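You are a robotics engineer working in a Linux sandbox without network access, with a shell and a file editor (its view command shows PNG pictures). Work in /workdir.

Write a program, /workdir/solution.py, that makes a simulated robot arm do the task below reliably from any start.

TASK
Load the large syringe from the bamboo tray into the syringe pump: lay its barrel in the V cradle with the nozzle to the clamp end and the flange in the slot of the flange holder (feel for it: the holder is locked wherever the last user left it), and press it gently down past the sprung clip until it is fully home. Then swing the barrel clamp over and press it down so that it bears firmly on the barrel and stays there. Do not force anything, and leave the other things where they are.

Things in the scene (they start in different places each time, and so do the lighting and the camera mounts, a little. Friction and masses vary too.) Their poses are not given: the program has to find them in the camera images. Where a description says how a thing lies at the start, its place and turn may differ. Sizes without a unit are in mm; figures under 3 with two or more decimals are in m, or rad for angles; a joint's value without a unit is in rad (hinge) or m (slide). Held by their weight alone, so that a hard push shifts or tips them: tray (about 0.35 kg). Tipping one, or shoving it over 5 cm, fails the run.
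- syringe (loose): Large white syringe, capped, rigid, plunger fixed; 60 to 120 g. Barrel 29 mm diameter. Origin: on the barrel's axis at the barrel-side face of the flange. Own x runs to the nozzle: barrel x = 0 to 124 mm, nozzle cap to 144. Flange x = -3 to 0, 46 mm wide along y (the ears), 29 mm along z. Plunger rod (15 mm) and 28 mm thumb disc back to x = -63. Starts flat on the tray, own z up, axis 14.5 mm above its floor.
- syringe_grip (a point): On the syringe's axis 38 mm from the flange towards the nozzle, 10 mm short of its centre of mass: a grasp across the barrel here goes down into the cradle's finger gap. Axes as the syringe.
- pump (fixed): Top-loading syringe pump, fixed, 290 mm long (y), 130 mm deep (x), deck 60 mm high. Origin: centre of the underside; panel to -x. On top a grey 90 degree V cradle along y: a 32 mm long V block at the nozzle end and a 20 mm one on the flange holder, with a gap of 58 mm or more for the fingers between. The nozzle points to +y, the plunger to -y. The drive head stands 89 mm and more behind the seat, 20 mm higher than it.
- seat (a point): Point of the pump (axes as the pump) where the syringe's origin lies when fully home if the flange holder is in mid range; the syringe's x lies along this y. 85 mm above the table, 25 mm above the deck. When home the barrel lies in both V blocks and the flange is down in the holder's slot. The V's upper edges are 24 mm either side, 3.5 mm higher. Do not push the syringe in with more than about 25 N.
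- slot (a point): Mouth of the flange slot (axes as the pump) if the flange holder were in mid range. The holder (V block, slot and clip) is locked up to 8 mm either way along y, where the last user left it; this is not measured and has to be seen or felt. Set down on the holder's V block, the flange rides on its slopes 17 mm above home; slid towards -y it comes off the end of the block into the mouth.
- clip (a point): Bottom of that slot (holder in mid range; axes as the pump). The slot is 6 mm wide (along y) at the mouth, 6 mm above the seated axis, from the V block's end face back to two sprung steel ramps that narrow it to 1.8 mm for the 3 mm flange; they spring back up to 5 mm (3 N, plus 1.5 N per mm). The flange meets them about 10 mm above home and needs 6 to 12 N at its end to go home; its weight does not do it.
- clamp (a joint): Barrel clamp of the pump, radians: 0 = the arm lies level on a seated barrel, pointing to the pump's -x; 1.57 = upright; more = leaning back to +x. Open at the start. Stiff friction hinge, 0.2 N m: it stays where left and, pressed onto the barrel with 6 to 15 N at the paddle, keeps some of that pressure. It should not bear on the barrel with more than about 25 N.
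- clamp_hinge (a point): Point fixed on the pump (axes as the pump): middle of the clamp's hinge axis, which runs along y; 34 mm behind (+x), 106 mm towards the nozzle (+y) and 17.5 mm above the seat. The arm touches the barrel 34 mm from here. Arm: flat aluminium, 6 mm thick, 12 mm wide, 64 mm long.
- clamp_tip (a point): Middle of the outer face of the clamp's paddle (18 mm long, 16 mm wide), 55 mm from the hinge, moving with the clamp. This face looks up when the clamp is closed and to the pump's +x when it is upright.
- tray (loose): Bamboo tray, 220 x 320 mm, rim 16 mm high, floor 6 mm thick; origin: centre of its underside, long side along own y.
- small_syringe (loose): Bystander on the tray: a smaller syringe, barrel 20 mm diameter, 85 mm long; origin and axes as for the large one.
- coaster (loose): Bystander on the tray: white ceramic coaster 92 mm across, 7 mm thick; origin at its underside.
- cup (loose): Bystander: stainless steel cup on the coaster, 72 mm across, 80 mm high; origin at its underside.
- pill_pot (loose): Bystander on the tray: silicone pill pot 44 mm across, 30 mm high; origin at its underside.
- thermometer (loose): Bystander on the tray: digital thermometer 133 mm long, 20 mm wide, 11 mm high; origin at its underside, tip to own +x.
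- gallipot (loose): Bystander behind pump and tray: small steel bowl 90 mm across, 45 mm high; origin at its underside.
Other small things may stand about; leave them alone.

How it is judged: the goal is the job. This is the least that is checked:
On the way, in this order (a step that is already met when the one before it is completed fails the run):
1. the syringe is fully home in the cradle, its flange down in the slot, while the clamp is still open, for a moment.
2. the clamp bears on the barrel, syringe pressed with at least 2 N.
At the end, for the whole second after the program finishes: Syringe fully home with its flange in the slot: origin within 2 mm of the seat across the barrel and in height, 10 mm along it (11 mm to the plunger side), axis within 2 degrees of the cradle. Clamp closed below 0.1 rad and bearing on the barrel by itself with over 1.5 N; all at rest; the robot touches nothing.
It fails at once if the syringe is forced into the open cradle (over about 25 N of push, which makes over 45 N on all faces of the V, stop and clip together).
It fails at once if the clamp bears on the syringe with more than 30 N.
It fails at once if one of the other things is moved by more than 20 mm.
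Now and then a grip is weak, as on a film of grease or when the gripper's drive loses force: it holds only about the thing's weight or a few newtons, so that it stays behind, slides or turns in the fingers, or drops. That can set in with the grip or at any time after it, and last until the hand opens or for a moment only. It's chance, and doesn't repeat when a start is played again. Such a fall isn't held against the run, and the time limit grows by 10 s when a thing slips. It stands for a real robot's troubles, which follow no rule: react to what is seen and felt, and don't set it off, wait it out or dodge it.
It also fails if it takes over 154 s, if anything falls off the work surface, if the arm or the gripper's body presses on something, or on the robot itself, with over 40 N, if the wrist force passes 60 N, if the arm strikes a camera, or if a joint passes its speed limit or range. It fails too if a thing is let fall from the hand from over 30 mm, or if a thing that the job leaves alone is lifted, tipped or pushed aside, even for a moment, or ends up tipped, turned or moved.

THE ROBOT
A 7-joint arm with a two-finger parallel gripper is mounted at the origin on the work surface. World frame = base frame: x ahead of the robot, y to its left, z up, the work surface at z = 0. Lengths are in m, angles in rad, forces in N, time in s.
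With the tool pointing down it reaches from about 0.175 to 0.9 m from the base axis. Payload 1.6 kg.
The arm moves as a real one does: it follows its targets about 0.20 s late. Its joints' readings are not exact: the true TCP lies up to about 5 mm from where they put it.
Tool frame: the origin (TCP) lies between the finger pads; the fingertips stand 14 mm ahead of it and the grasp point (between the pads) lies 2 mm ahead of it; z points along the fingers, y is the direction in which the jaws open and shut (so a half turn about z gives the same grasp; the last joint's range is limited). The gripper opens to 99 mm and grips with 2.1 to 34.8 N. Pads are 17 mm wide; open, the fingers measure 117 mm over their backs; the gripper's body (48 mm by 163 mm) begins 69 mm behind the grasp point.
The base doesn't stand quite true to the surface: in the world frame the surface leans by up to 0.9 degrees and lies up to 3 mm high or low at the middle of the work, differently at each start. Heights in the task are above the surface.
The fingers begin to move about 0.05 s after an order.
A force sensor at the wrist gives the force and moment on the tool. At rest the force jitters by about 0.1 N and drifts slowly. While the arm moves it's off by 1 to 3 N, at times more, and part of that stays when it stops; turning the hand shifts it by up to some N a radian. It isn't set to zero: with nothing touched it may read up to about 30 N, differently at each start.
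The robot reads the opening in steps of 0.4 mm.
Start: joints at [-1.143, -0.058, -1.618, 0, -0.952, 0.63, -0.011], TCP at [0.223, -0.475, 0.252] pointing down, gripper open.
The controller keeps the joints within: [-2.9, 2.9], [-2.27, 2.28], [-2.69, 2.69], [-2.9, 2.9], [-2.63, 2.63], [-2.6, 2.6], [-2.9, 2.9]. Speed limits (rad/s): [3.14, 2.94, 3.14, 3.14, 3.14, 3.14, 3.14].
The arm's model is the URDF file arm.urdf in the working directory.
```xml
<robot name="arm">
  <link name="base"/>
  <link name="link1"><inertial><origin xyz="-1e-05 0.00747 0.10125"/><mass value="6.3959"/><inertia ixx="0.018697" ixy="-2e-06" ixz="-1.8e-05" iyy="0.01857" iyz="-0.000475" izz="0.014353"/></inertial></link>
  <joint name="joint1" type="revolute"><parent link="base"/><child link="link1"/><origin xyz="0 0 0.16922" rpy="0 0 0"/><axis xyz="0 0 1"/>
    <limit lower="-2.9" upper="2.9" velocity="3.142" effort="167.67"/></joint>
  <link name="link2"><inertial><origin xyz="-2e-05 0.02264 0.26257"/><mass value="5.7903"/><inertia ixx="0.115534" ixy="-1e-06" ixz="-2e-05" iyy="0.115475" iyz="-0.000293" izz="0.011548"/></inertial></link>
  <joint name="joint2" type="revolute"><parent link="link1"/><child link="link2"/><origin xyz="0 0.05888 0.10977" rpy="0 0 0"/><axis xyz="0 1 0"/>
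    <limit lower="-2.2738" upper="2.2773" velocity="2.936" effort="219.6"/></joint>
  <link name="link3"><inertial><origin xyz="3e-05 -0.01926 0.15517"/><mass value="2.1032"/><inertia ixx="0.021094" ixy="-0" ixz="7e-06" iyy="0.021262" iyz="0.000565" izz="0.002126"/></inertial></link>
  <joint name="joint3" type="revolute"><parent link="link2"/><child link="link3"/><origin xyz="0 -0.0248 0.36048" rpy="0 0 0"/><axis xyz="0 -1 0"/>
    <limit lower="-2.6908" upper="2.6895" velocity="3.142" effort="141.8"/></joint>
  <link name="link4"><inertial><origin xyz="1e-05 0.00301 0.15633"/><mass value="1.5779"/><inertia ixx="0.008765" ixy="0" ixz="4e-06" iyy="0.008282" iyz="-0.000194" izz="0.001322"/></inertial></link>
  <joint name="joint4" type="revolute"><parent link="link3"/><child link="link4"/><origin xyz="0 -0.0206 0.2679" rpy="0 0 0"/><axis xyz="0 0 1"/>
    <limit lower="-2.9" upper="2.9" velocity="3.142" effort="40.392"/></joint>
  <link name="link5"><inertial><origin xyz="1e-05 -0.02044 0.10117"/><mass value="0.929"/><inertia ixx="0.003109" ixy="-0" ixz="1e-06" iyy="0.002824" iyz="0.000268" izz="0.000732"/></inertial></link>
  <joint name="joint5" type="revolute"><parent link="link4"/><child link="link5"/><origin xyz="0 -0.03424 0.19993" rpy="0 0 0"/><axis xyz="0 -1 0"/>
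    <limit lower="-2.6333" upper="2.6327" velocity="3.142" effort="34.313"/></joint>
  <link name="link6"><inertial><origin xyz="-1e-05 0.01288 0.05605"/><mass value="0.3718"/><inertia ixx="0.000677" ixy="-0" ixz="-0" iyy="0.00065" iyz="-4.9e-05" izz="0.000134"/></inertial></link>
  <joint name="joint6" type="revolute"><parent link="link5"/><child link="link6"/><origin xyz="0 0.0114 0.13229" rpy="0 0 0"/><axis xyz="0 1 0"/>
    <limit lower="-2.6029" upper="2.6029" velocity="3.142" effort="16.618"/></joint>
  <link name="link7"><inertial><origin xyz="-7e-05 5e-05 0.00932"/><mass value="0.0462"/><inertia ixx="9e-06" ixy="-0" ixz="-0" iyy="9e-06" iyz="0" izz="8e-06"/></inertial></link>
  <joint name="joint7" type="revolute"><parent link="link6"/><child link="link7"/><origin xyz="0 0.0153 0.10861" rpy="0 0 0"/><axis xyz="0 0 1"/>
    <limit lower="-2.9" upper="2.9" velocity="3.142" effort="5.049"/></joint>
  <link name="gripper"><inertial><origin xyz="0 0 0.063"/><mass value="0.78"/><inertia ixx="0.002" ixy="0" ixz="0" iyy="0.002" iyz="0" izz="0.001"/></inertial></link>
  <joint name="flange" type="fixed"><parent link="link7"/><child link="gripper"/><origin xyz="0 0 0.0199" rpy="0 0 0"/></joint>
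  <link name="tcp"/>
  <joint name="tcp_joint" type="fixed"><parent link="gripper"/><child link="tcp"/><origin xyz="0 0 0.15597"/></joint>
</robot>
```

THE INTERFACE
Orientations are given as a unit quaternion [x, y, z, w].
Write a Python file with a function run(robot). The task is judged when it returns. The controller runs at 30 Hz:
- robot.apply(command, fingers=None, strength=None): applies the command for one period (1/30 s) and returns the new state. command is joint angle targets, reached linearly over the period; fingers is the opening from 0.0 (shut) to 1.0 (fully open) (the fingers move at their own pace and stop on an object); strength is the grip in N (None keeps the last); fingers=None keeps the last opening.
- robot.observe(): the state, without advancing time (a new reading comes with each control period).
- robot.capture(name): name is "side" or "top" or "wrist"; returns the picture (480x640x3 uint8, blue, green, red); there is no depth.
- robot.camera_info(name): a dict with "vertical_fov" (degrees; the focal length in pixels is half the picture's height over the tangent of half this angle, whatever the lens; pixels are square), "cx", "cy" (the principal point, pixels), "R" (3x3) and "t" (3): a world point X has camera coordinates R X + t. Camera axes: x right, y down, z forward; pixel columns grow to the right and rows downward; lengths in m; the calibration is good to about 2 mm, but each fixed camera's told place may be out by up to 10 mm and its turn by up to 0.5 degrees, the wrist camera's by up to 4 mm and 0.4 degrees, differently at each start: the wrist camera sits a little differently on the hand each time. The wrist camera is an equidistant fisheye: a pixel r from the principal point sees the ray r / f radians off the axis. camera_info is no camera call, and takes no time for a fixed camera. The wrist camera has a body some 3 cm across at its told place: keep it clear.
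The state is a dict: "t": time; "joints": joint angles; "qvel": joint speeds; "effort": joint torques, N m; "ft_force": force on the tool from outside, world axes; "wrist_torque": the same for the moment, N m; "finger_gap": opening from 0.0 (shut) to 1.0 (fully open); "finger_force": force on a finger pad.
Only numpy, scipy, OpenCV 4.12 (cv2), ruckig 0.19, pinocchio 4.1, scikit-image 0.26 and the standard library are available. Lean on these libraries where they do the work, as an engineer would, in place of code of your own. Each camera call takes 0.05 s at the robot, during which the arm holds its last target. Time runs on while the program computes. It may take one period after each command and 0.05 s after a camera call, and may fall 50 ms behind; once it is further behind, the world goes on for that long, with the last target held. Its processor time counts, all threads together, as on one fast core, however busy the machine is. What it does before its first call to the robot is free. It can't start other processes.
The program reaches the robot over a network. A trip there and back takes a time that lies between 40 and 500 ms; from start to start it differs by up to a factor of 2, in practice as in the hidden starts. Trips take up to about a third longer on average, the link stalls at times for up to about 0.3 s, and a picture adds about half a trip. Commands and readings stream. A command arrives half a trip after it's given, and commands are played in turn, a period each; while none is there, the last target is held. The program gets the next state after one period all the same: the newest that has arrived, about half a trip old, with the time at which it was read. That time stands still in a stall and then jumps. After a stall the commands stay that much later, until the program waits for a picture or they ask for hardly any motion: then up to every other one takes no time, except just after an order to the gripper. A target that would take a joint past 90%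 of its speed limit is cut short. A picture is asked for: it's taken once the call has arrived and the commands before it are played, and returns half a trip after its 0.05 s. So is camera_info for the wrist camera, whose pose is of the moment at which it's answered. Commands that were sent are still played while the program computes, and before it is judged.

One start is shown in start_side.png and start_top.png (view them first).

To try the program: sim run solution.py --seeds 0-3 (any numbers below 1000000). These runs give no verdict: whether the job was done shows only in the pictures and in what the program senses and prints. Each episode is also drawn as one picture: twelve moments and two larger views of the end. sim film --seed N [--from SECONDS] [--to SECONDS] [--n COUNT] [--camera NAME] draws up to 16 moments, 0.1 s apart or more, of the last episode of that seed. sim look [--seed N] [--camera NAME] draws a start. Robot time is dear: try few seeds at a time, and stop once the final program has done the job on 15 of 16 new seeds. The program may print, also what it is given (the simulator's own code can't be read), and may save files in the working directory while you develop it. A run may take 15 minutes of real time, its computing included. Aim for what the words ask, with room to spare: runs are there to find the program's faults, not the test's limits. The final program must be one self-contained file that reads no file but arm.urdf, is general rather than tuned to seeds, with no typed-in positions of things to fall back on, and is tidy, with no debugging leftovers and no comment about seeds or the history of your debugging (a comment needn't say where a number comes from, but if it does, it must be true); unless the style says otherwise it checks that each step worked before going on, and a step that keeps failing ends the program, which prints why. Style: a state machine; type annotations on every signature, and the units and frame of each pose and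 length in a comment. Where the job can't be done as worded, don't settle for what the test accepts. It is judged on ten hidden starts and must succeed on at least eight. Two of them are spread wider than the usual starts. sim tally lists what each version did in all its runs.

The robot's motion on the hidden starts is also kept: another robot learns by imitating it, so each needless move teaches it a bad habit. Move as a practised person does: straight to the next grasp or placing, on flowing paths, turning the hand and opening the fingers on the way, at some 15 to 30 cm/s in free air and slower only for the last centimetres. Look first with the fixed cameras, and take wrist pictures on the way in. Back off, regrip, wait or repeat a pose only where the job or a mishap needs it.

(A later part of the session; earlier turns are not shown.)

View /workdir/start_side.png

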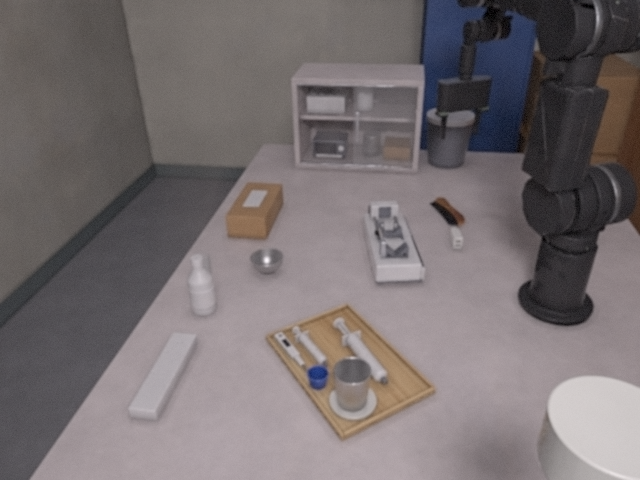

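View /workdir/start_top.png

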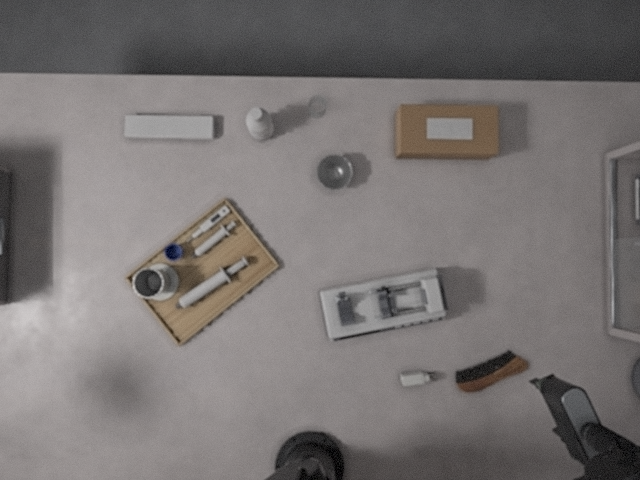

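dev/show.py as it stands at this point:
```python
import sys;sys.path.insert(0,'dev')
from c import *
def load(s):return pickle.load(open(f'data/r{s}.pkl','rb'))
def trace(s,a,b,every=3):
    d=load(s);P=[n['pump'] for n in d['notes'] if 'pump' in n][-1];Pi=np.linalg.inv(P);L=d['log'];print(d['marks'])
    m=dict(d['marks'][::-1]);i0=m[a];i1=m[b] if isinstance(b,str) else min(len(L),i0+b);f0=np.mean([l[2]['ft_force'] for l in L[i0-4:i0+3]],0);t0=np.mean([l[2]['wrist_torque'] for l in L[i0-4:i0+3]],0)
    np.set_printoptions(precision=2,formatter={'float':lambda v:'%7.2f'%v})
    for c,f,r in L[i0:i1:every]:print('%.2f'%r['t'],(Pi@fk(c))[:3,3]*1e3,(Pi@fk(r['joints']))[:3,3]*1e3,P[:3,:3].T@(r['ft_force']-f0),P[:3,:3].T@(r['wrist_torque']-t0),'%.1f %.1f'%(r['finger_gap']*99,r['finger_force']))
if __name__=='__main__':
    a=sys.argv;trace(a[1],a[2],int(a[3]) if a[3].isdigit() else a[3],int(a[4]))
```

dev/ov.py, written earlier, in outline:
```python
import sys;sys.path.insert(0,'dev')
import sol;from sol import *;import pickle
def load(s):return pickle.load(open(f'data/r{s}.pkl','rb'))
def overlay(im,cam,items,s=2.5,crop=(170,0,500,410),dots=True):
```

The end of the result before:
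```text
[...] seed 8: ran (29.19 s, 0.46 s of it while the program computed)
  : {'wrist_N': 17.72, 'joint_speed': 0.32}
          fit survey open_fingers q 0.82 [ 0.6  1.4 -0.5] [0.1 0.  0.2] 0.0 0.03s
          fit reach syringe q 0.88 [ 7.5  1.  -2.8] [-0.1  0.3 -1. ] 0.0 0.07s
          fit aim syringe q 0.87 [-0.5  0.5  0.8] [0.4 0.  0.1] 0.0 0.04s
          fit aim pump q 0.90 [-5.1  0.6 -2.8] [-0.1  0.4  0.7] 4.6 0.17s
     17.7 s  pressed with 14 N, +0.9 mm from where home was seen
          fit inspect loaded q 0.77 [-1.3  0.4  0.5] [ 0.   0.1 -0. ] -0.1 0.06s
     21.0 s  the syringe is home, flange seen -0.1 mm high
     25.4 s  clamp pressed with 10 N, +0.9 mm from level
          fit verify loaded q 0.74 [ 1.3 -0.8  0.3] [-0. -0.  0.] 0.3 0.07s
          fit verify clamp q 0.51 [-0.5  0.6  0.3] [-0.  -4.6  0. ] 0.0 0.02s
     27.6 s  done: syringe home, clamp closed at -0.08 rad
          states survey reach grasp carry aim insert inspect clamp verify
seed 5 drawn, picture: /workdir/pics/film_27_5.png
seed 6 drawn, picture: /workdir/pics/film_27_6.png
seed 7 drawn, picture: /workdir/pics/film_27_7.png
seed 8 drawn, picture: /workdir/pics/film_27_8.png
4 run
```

```bash
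cd /workdir; python dev/show.py 6 insert inspect 6 | cut -c1-135;python dev/show.py 7 insert inspect 6; python dev/show.py 8 clamp verify 4; python dev/show.py 5 grasp 130 5 | cut -c1-7,32-200; python - <<'E'
import sys;sys.path.insert(0,'dev')
from ov import *
ims=[]
for s in (5,6,7,8):
    d=load(s);f=d['fits'][-1];cam=Camera(**f['cam']);c=cam.project(f['guess'][:3,3]).astype(int)
    ims.append(overlay(d['pics'][f['pic']][1],cam,[(clamp_outline,f['fit']['pose'],0,f['bl'])],s=5,crop=(c[0]-30,c[1]-50,c[0]+150,c[1]+50)))
cv2.imwrite('dev/m.png',np.vstack([np.hstack(ims[:2]),np.hstack(ims[2:])]))
E
```

View /workdir/dev/m.png

```text
[('survey', 0), ('reach', 0), ('grasp', 80), ('carry', 137), ('aim', 231), ('insert', 240), ('inspect', 472), ('push_home', 544), ('ins
11.27 [ -56.13   58.97   73.71] [ -56.11   58.96   73.81] [   0.50   -0.76    0.56] [  -0.03    0.01    0.01] 28.3 25.0
11.47 [ -50.70   58.15   72.17] [ -56.13   58.98   73.76] [   0.51   -0.36    0.68] [  -0.03   -0.01    0.00] 28.3 25.0
11.66 [ -28.44   54.77   64.03] [ -56.14   58.98   73.72] [   0.78   -0.46    0.49] [  -0.03   -0.00    0.00] 28.3 25.0
11.86 [  -4.47   51.13   47.18] [ -56.10   59.01   73.54] [   0.73   -0.53    0.96] [  -0.03   -0.00   -0.00] 28.3 25.0
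12.06 [   1.88   50.16   32.26] [ -49.63   58.20   71.97] [  -0.89   -0.82    1.06] [  -0.02    0.03   -0.00] 28.3 25.0
12.27 [   1.99   50.15   29.23] [ -27.61   54.99   63.44] [   0.16   -0.97    1.06] [  -0.03   -0.01    0.00] 28.3 25.0
12.46 [   2.00   50.14   27.23] [  -7.26   51.20   47.14] [   1.29   -0.53    0.02] [  -0.03   -0.04   -0.01] 28.3 25.0
12.67 [   2.00   50.14   25.23] [   0.33   49.90   32.87] [   0.20   -1.03    0.31] [  -0.04   -0.01   -0.00] 28.3 25.0
12.87 [   2.01   50.14   23.23] [   1.96   50.61   30.83] [  -0.10   -0.30    0.47] [  -0.04   -0.00   -0.00] 28.3 25.0
13.07 [   2.01   50.14   21.23] [   2.02   50.41   28.09] [   1.25   -1.11    0.16] [  -0.02   -0.02    0.01] 28.3 25.0
13.27 [   2.02   50.14   19.23] [   1.99   50.21   25.47] [   0.54   -0.42    0.16] [  -0.03   -0.02    0.00] 28.3 25.0
13.46 [   2.02   50.13   17.23] [   2.02   50.16   23.46] [   0.62   -0.39   -0.02] [  -0.03   -0.02    0.00] 28.3 25.0
13.67 [   2.03   50.29   15.23] [   2.02   50.14   21.34] [   0.89   -0.53    0.18] [  -0.04   -0.01   -0.01] 28.3 25.0
13.86 [   2.03   50.77   13.23] [   2.15   50.31   19.51] [   0.82   -0.14    1.08] [   0.06   -0.00   -0.01] 28.3 25.0
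14.07 [   2.03   51.25   11.23] [   2.12   50.25   17.39] [   0.75    0.04    0.75] [   0.05   -0.03   -0.00] 28.3 25.0
14.27 [   2.04   51.33    9.23] [   2.10   50.20   15.32] [   0.72   -0.21    0.64] [   0.04   -0.01   -0.00] 28.3 25.0
14.46 [   2.04   51.33    7.23] [   2.30   50.40   13.45] [   0.46    0.57    1.17] [   0.08    0.01   -0.00] 28.3 25.0
14.66 [   2.05   51.32    5.56] [   2.13   50.97   11.59] [   0.32   -1.35    3.43] [  -0.12    0.04   -0.02] 28.3 25.0
14.87 [   2.05   51.32    5.56] [   2.14   51.38    9.68] [   0.05   -0.88    3.76] [  -0.06    0.08   -0.02] 28.3 25.0
15.07 [   2.05   51.32    5.56] [   2.14   51.46    7.45] [   0.57   -0.56    3.97] [  -0.04    0.04   -0.01] 28.3 25.0
15.27 [   2.08   51.32    4.36] [   2.15   51.45    6.16] [   0.03   -0.79    6.16] [  -0.11    0.11   -0.02] 28.3 25.0
15.45 [   2.08   51.31    3.94] [   2.15   51.44    6.07] [  -0.22   -1.04    6.56] [  -0.10    0.12   -0.01] 28.3 25.0
15.66 [   2.08   51.31    3.76] [   2.16   51.42    5.97] [  -0.09   -1.03    6.96] [  -0.15    0.14   -0.04] 28.3 25.0
15.87 [   2.08   51.31    3.13] [   2.18   51.29    5.29] [  -0.46   -2.24    8.79] [  -0.22    0.19   -0.01] 28.3 25.0
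16.06 [   2.07   51.31    2.81] [   2.18   51.26    5.06] [  -0.60   -2.42    9.50] [  -0.25    0.24   -0.02] 28.3 25.0
16.26 [   2.04   51.30    2.70] [   2.19   51.23    4.92] [  -0.59   -2.48    9.87] [  -0.29    0.25   -0.02] 28.3 25.0
16.46 [   2.02   51.30    2.34] [   2.19   51.17    4.54] [  -0.99   -2.95   11.09] [  -0.32    0.29    0.01] 28.3 25.0
16.66 [   1.99   51.30    2.09] [   2.20   51.13    4.33] [  -1.22   -3.16   11.69] [  -0.35    0.31   -0.02] 28.3 25.0
16.86 [   1.96   51.30    2.01] [   2.20   51.13    4.30] [  -1.33   -3.07   12.43] [  -0.37    0.34   -0.01] 28.3 25.0
17.05 [   1.92   51.30    1.83] [   2.20   51.11    4.20] [  -1.68   -3.37   13.66] [  -0.41    0.39   -0.02] 28.3 25.0
17.25 [   1.87   51.30    1.53] [   2.16   50.95    3.33] [  -0.33   -3.24    9.22] [  -0.34    0.16   -0.03] 28.3 25.0
17.47 [   1.87   51.29    0.46] [   2.14   50.89    2.93] [  -0.20   -3.50    8.97] [  -0.35    0.13   -0.02] 28.3 25.0
17.67 [   1.87   51.29    0.33] [   2.13   50.88    2.85] [  -0.28   -3.41    8.77] [  -0.35    0.15   -0.04] 28.3 25.0
17.87 [   1.86   51.29    0.06] [   2.12   50.83    2.46] [   0.04   -3.77    8.67] [  -0.37    0.14   -0.03] 28.3 25.0
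18.06 [   1.87   51.28   -0.99] [   2.09   50.71    1.47] [   0.14   -3.69    8.80] [  -0.40    0.09   -0.03] 28.3 25.0
18.26 [   1.88   51.28   -1.10] [   2.08   50.68    1.15] [  -0.04   -3.86    8.68] [  -0.42    0.09   -0.04] 28.3 25.0
18.46 [   1.88   51.28   -1.10] [   2.08   50.66    0.84] [  -0.06   -3.82    8.10] [  -0.45    0.08   -0.03] 28.3 25.0
18.66 [   1.88   51.28   -1.10] [   2.06   50.59   -0.04] [   0.26   -4.19    8.62] [  -0.47    0.06   -0.03] 28.3 25.0
18.87 [   1.88   51.28   -1.10] [   2.06   50.58   -0.25] [  -0.19   -4.01    8.87] [  -0.46    0.10   -0.02] 28.3 25.0
[('survey', 0), ('reach', 0), ('grasp', 116), ('carry', 176), ('aim', 268), ('insert', 277), ('inspect', 474), ('clamp', 550), ('verify', 706)]
13.22 [ -56.38   55.74   80.47] [ -56.33   55.84   80.63] [  -0.08   -1.00   -0.28] [  -0.04   -0.00   -0.01] 28.3 25.0
13.43 [ -50.63   54.95   78.22] [ -56.38   55.76   80.53] [   0.13   -0.86   -0.08] [  -0.04   -0.01    0.01] 28.3 25.0
13.62 [ -27.83   51.81   67.47] [ -56.39   55.75   80.49] [   0.28   -0.87   -0.16] [  -0.03   -0.01    0.01] 28.3 25.0
13.82 [  -3.86   48.48   48.44] [ -56.40   55.75   80.47] [   0.25   -0.99   -0.38] [  -0.05   -0.00   -0.01] 28.3 25.0
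14.02 [   2.97   47.51   32.46] [ -54.80   55.25   79.51] [  -0.28   -1.40   -0.62] [  -0.03    0.02    0.00] 28.3 25.0
14.22 [   3.09   47.49   29.30] [ -40.66   52.66   74.72] [  -1.90   -0.84    0.94] [  -0.04    0.02   -0.00] 28.3 25.0
14.42 [   3.09   47.49   27.30] [ -16.59   49.41   59.31] [   0.52   -0.75   -0.64] [  -0.04   -0.02   -0.00] 28.3 25.0
14.62 [   3.09   47.48   25.30] [  -1.17   47.54   38.01] [   0.47   -0.80   -1.75] [  -0.06   -0.04    0.01] 28.3 25.0
14.82 [   3.09   47.48   23.30] [   2.39   47.40   31.52] [   0.33   -0.92   -0.17] [  -0.05   -0.02    0.00] 28.3 25.0
15.03 [   3.10   47.47   21.30] [   3.62   47.28   30.13] [   0.04   -1.16   -0.30] [  -0.04   -0.01    0.01] 28.3 25.0
15.22 [   3.10   47.47   19.30] [   3.18   47.44   26.95] [   0.79   -1.06   -0.22] [  -0.05   -0.02   -0.00] 28.3 25.0
15.42 [   3.10   47.46   17.30] [   3.13   47.46   24.58] [   0.26   -0.95   -0.26] [  -0.05   -0.00   -0.00] 28.3 25.0
15.62 [   3.10   47.62   15.30] [   3.09   47.63   22.48] [   0.31   -0.77    0.12] [   0.07   -0.01    0.02] 28.3 25.0
15.82 [   3.11   48.09   13.30] [   3.16   48.03   20.85] [   0.14    1.08    1.29] [   0.36   -0.01    0.01] 28.3 25.0
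16.02 [   3.11   48.57   11.30] [   3.23   48.15   18.89] [  -0.40    2.63    2.51] [   0.55   -0.01    0.01] 28.3 25.0
16.23 [   3.11   48.64   10.30] [   3.22   48.14   16.83] [  -0.10    3.40    2.22] [   0.70   -0.00    0.01] 28.3 25.0
16.43 [   3.10   48.64   10.30] [   3.18   48.36   14.82] [   0.52    4.04    3.24] [   0.80   -0.02    0.01] 28.3 25.0
16.62 [   3.11   48.64   10.30] [   3.16   48.87   12.84] [  -0.00    4.66    3.15] [   0.84   -0.01    0.01] 28.3 25.0
16.82 [   3.11   48.63    9.50] [   3.14   49.28   10.98] [   0.41    4.93    3.33] [   0.89   -0.03    0.01] 28.3 25.0
17.02 [   3.10   48.62    8.41] [   3.14   49.35   10.53] [   0.07    4.85    3.92] [   0.86    0.03    0.00] 28.3 25.0
17.23 [   3.10   48.62    8.33] [   3.14   49.35   10.51] [  -0.26    5.01    3.96] [   0.88    0.04   -0.00] 28.3 25.0
17.43 [   3.09   48.61    8.10] [   3.15   49.34   10.29] [  -0.10    4.77    4.24] [   0.85    0.05   -0.00] 28.3 25.0
17.62 [   3.08   48.60    7.29] [   3.06   49.35    8.80] [   1.51    4.22   -0.47] [   0.99   -0.21    0.08] 28.3 25.0
17.82 [   3.08   48.58    6.09] [   2.85   49.39    7.89] [   0.69    4.48    0.83] [   0.96   -0.10    0.06] 28.3 25.0
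18.02 [   3.07   48.58    5.54] [   2.86   49.39    7.84] [   0.45    4.66    0.99] [   0.96   -0.09    0.07] 28.3 25.0
18.23 [   3.07   48.57    5.09] [   2.72   49.42    7.28] [   0.54    4.59    1.09] [   0.96   -0.04    0.05] 28.3 25.0
18.43 [   3.07   48.56    4.14] [   2.62   49.42    6.24] [   0.20    4.33    0.92] [   0.95   -0.03    0.06] 28.3 25.0
18.62 [   3.07   48.54    3.01] [   2.55   49.42    5.21] [   0.55    4.43    0.51] [   0.96   -0.03    0.05] 28.3 25.0
18.81 [   3.07   48.53    2.55] [   2.55   49.42    4.86] [   0.30    4.49    0.89] [   0.96   -0.01    0.05] 28.3 25.0
19.02 [   3.06   48.53    1.98] [   2.56   49.41    4.13] [   0.36    4.47    0.73] [   0.95   -0.01    0.05] 28.3 25.0
19.23 [   3.04   48.52    1.54] [   2.38   49.43    3.83] [  -2.36    4.06    6.47] [   0.91    0.44    0.07] 28.3 25.0
19.43 [   2.94   48.52    1.28] [   2.21   49.46    3.60] [  -4.20    3.82    9.45] [   0.86    0.71    0.07] 28.3 25.0
19.62 [   2.80   48.51    1.13] [   2.10   49.47    3.45] [  -5.23    3.90   12.23] [   0.88    0.88    0.09] 28.3 25.0
[('survey', 0), ('reach', 0), ('grasp', 77), ('carry', 138), ('aim', 223), ('insert', 232), ('inspect', 413), ('clamp', 488), ('verify', 652)]
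21.02 [  91.09  105.65   73.72] [  91.07  105.51   73.84] [  -0.09   -0.55   -0.34] [   0.01    0.01   -0.00] 0.4 0.0
21.16 [  88.93  105.66   74.39] [  91.08  105.62   73.75] [  -0.03   -0.36   -0.46] [   0.01    0.01   -0.01] 0.4 0.0
21.29 [  80.32  105.73   77.06] [  91.08  105.66   73.74] [   0.06   -0.38   -0.31] [   0.01    0.01    0.00] 0.4 0.0
21.43 [  68.97  105.82   80.51] [  91.08  105.69   73.72] [  -0.20   -0.45   -0.25] [   0.00    0.01   -0.00] 0.4 0.0
21.56 [  57.52  105.91   83.84] [  91.08  105.69   73.72] [   0.01   -0.43   -0.35] [   0.02    0.01   -0.00] 0.4 0.0
21.69 [  45.99  105.99   86.83] [  91.06  105.74   73.71] [   0.13   -0.14   -0.58] [   0.01    0.01    0.00] 0.4 0.0
21.82 [  34.15  106.00   87.04] [  89.81  105.93   74.04] [   0.43   -0.28   -0.43] [   0.01   -0.01    0.00] 0.4 0.0
21.96 [  22.56  106.00   84.33] [  82.34  105.70   75.70] [  -0.04   -0.95   -0.79] [   0.01   -0.01   -0.00] 0.4 0.0
22.09 [  11.81  106.00   79.24] [  72.04  105.76   79.70] [  -0.17   -0.39   -1.11] [   0.01    0.01    0.00] 0.4 0.0
22.23 [   2.38  106.00   71.99] [  62.28  105.88   83.70] [   2.81   -2.31   -2.08] [  -0.22   -0.62    0.01] 0.4 1.7
22.36 [  -5.31  106.00   62.91] [  50.38  105.73   86.38] [   3.56   -1.44   -3.66] [  -0.09   -0.59    0.01] 0.4 1.5
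22.49 [ -10.88  106.00   52.40] [  38.57  105.74   86.74] [   5.33   -1.98   -4.25] [  -0.39   -0.85    0.02] 0.4 2.1
22.62 [ -13.84  106.00   42.53] [  27.35  105.79   85.10] [   5.80   -1.23   -2.64] [  -0.34   -0.98    0.02] 0.4 2.0
22.76 [ -14.72  106.00   38.88] [  16.82  105.94   81.29] [   6.04   -3.54   -1.77] [  -0.35   -1.03    0.01] 0.4 2.0
22.89 [ -14.76  106.00   38.74] [   7.32  106.05   75.21] [   5.53   -2.25   -1.70] [  -0.37   -1.02    0.02] 0.4 2.0
23.02 [ -14.76  106.00   38.74] [  -0.84  106.11   67.08] [   6.56   -1.25   -1.15] [  -0.21   -1.04    0.01] 0.4 2.0
23.16 [ -14.76  106.00   38.74] [  -7.17  106.22   57.39] [   4.57   -1.70    1.67] [  -0.22   -0.95    0.02] 0.4 1.9
23.29 [ -14.76  106.00   38.74] [ -11.40  106.35   47.93] [   4.37   -0.51    2.11] [  -0.09   -0.83    0.01] 0.4 1.8
23.43 [ -14.76  106.00   38.74] [ -13.86  106.39   41.96] [   3.59    0.14    2.58] [   0.02   -0.70    0.01] 0.4 1.7
23.55 [ -14.75  106.00   38.64] [ -14.40  106.37   39.91] [   3.80   -0.51    2.93] [   0.05   -0.66    0.01] 0.4 1.6
23.68 [ -14.75  106.00   37.87] [ -14.45  106.36   39.38] [   3.47    0.16    2.72] [   0.09   -0.66    0.00] 0.4 1.6
23.82 [ -14.75  106.00   37.61] [ -14.48  106.34   39.14] [   3.81    0.11    2.67] [   0.15   -0.68    0.01] 0.4 1.6
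23.96 [ -14.74  106.00   37.44] [ -14.56  106.31   38.98] [   3.49    0.39    2.68] [   0.19   -0.64    0.01] 0.4 1.6
24.09 [ -14.74  106.00   37.30] [ -14.63  106.27   38.85] [   3.59    0.80    2.71] [   0.24   -0.65   -0.00] 0.4 1.6
24.23 [ -14.74  106.00   37.20] [ -14.72  106.23   38.70] [   3.68    0.94    2.71] [   0.28   -0.64   -0.01] 0.4 1.6
24.36 [ -14.74  106.00   36.72] [ -14.83  106.18   38.14] [   3.32    1.54    2.88] [   0.32   -0.58    0.01] 0.4 1.6
24.48 [ -14.73  106.01   36.25] [ -14.88  106.16   37.76] [   2.97    1.35    3.56] [   0.36   -0.57    0.01] 0.4 1.9
24.62 [ -14.73  106.01   36.13] [ -14.88  106.16   37.69] [   2.72    1.54    4.37] [   0.36   -0.49    0.01] 0.4 2.4
24.76 [ -14.73  106.01   36.08] [ -14.88  106.16   37.64] [   2.06    1.27    5.50] [   0.34   -0.43    0.00] 0.4 2.8
24.89 [ -14.73  106.01   35.97] [ -14.88  106.16   37.61] [   2.14    1.20    5.53] [   0.34   -0.40   -0.00] 0.4 3.1
25.02 [ -14.73  106.01   35.80] [ -14.88  106.17   37.53] [   1.70    1.43    7.96] [   0.31   -0.29    0.00] 0.4 4.2
25.16 [ -14.73  106.01   35.72] [ -14.87  106.17   37.47] [   0.82    1.05    9.69] [   0.28   -0.18    0.00] 0.4 5.1
25.29 [ -14.73  106.01   35.65] [ -14.88  106.19   37.45] [   0.87    0.65   10.32] [   0.20   -0.18    0.01] 0.4 5.4
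25.43 [ -14.73  106.01   35.62] [ -14.88  106.19   37.43] [   0.64    0.62   10.69] [   0.21   -0.15    0.01] 0.4 5.5
25.56 [ -14.73  106.00   36.78] [ -14.87  106.19   37.42] [   0.64    0.70   11.34] [   0.20   -0.12   -0.00] 0.4 5.8
25.68 [ -14.21  105.99   44.72] [ -14.87  106.19   37.40] [   0.65    0.28   11.75] [   0.18   -0.09    0.00] 0.4 6.1
25.82 [  -9.98  105.97   61.35] [ -14.87  106.19   37.38] [   0.40    0.37   12.16] [   0.18   -0.06    0.00] 0.4 6.3
25.95 [   0.09  105.96   79.71] [ -14.87  106.19   37.38] [   0.21    0.49   12.55] [   0.16   -0.06    0.00] 0.4 6.5
26.09 [  13.63  105.98   95.22] [ -14.87  106.19   37.37] [   0.08    0.61   12.49] [   0.18   -0.04   -0.00] 0.4 6.5
26.23 [  25.09  105.99  105.24] [ -14.88  106.18   37.45] [   1.08    0.97    6.63] [   0.24   -0.26    0.01] 0.4 3.5
26.36 [  29.61  106.00  108.71] [ -17.92  104.57   40.00] [  -0.02    0.28   -0.93] [  -0.01    0.04   -0.00] 0.4 0.0
[('surv'grasp', 105), ('carry', 166), ('reach', 205), ('grasp', 248), ('carry', 466), ('aim', 540), ('insert', 549), ('inspect', 759), ('clamp', 837), ('verify', 994)]
6.44 [ [ -93.69  381.81   37.03] [   0.24   -0.40    0.71] [  -0.01    0.01    0.00] 51.8 0.0
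6.61 [ [ -93.76  381.82   36.80] [  -0.02   -0.47    0.65] [  -0.01   -0.01    0.00] 51.8 0.0
6.78 [ [ -93.78  381.82   36.73] [  -0.18   -0.43    0.81] [  -0.01   -0.00   -0.00] 51.8 0.0
6.94 [ [ -93.79  381.81   36.70] [  -0.03   -0.43    0.85] [  -0.00    0.00   -0.00] 51.8 0.0
7.11 [ [ -93.75  381.84   36.60] [  -0.26   -0.40    0.81] [  -0.01   -0.00   -0.00] 51.8 0.0
7.28 [ [ -93.45  381.99   33.36] [   0.23   -1.17    2.22] [  -0.03    0.01    0.01] 51.8 0.0
7.44 [ [ -94.23  382.02   18.90] [   0.27   -1.07    2.06] [  -0.02    0.01   -0.01] 51.8 0.0
7.61 [ [ -95.71  381.08   -4.88] [   0.35   -2.00    0.60] [  -0.03    0.01    0.00] 51.8 0.0
7.78 [ [ -95.71  380.88  -29.19] [   0.46   -0.01    1.62] [  -0.02   -0.00    0.01] 51.8 0.0
7.94 [ [ -96.27  380.46  -49.86] [   1.12   -0.37   -0.23] [  -0.02   -0.01    0.01] 51.8 0.0
8.10 [ [ -96.07  380.51  -58.29] [   0.04   -0.42    0.66] [  -0.01   -0.01   -0.01] 51.8 0.0
8.28 [ [ -95.06  381.04  -59.17] [  -0.05   -0.19    0.78] [  -0.02    0.01   -0.00] 51.8 0.0
8.43 [ [ -95.05  381.06  -59.39] [  -0.29   -0.64    4.53] [  -0.05    0.06    0.01] 28.3 25.0
8.61 [ [ -95.04  381.06  -59.46] [   0.67    0.11    1.30] [  -0.01   -0.05   -0.01] 28.3 25.0
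8.78 [ [ -95.25  380.95  -60.10] [   0.74   -0.28    1.19] [  -0.01   -0.05   -0.00] 28.7 2.3
8.94 [ [ -95.34  380.90  -60.26] [   0.08   -0.49    1.06] [  -0.01   -0.05    0.00] 28.7 2.3
9.11 [ [ -95.34  380.90  -60.26] [   0.28   -0.19    1.15] [  -0.02   -0.06   -0.00] 28.7 2.3
9.28 [ [ -96.00  380.56  -59.28] [   0.16   -0.79    0.44] [  -0.02   -0.03   -0.00] 28.7 2.3
9.44 [ [ -96.81  380.25  -47.45] [  -0.94   -0.07    0.03] [  -0.02    0.04    0.00] 28.7 2.2
9.60 [ [ -95.70  381.20  -20.92] [   0.28   -1.83    2.20] [  -0.02   -0.02   -0.01] 3.1 0.0
9.78 [ [ -94.98  382.13   21.72] [   1.46   -2.63    0.99] [  -0.02   -0.01   -0.00] 0.4 0.0
9.93 [ [ -94.17  379.93   62.21] [  -0.52    1.97    1.73] [   0.02    0.00    0.00] 0.4 0.0
10.11 [ [ -90.79  354.04  101.40] [   0.84    0.17    2.49] [   0.00   -0.01   -0.00] 0.4 0.0
10.27 [ [ -87.28  320.53  118.67] [  -0.39   -2.27   -0.33] [  -0.07   -0.01   -0.02] 0.4 0.0
10.43 [ [ -85.79  302.11  123.95] [  -0.63   -0.04    1.13] [  -0.05   -0.00    0.00] 23.2 0.0
10.60 [ [ -87.20  300.95  122.48] [  -0.23   -0.65    0.75] [  -0.05   -0.01    0.00] 50.6 0.0
```

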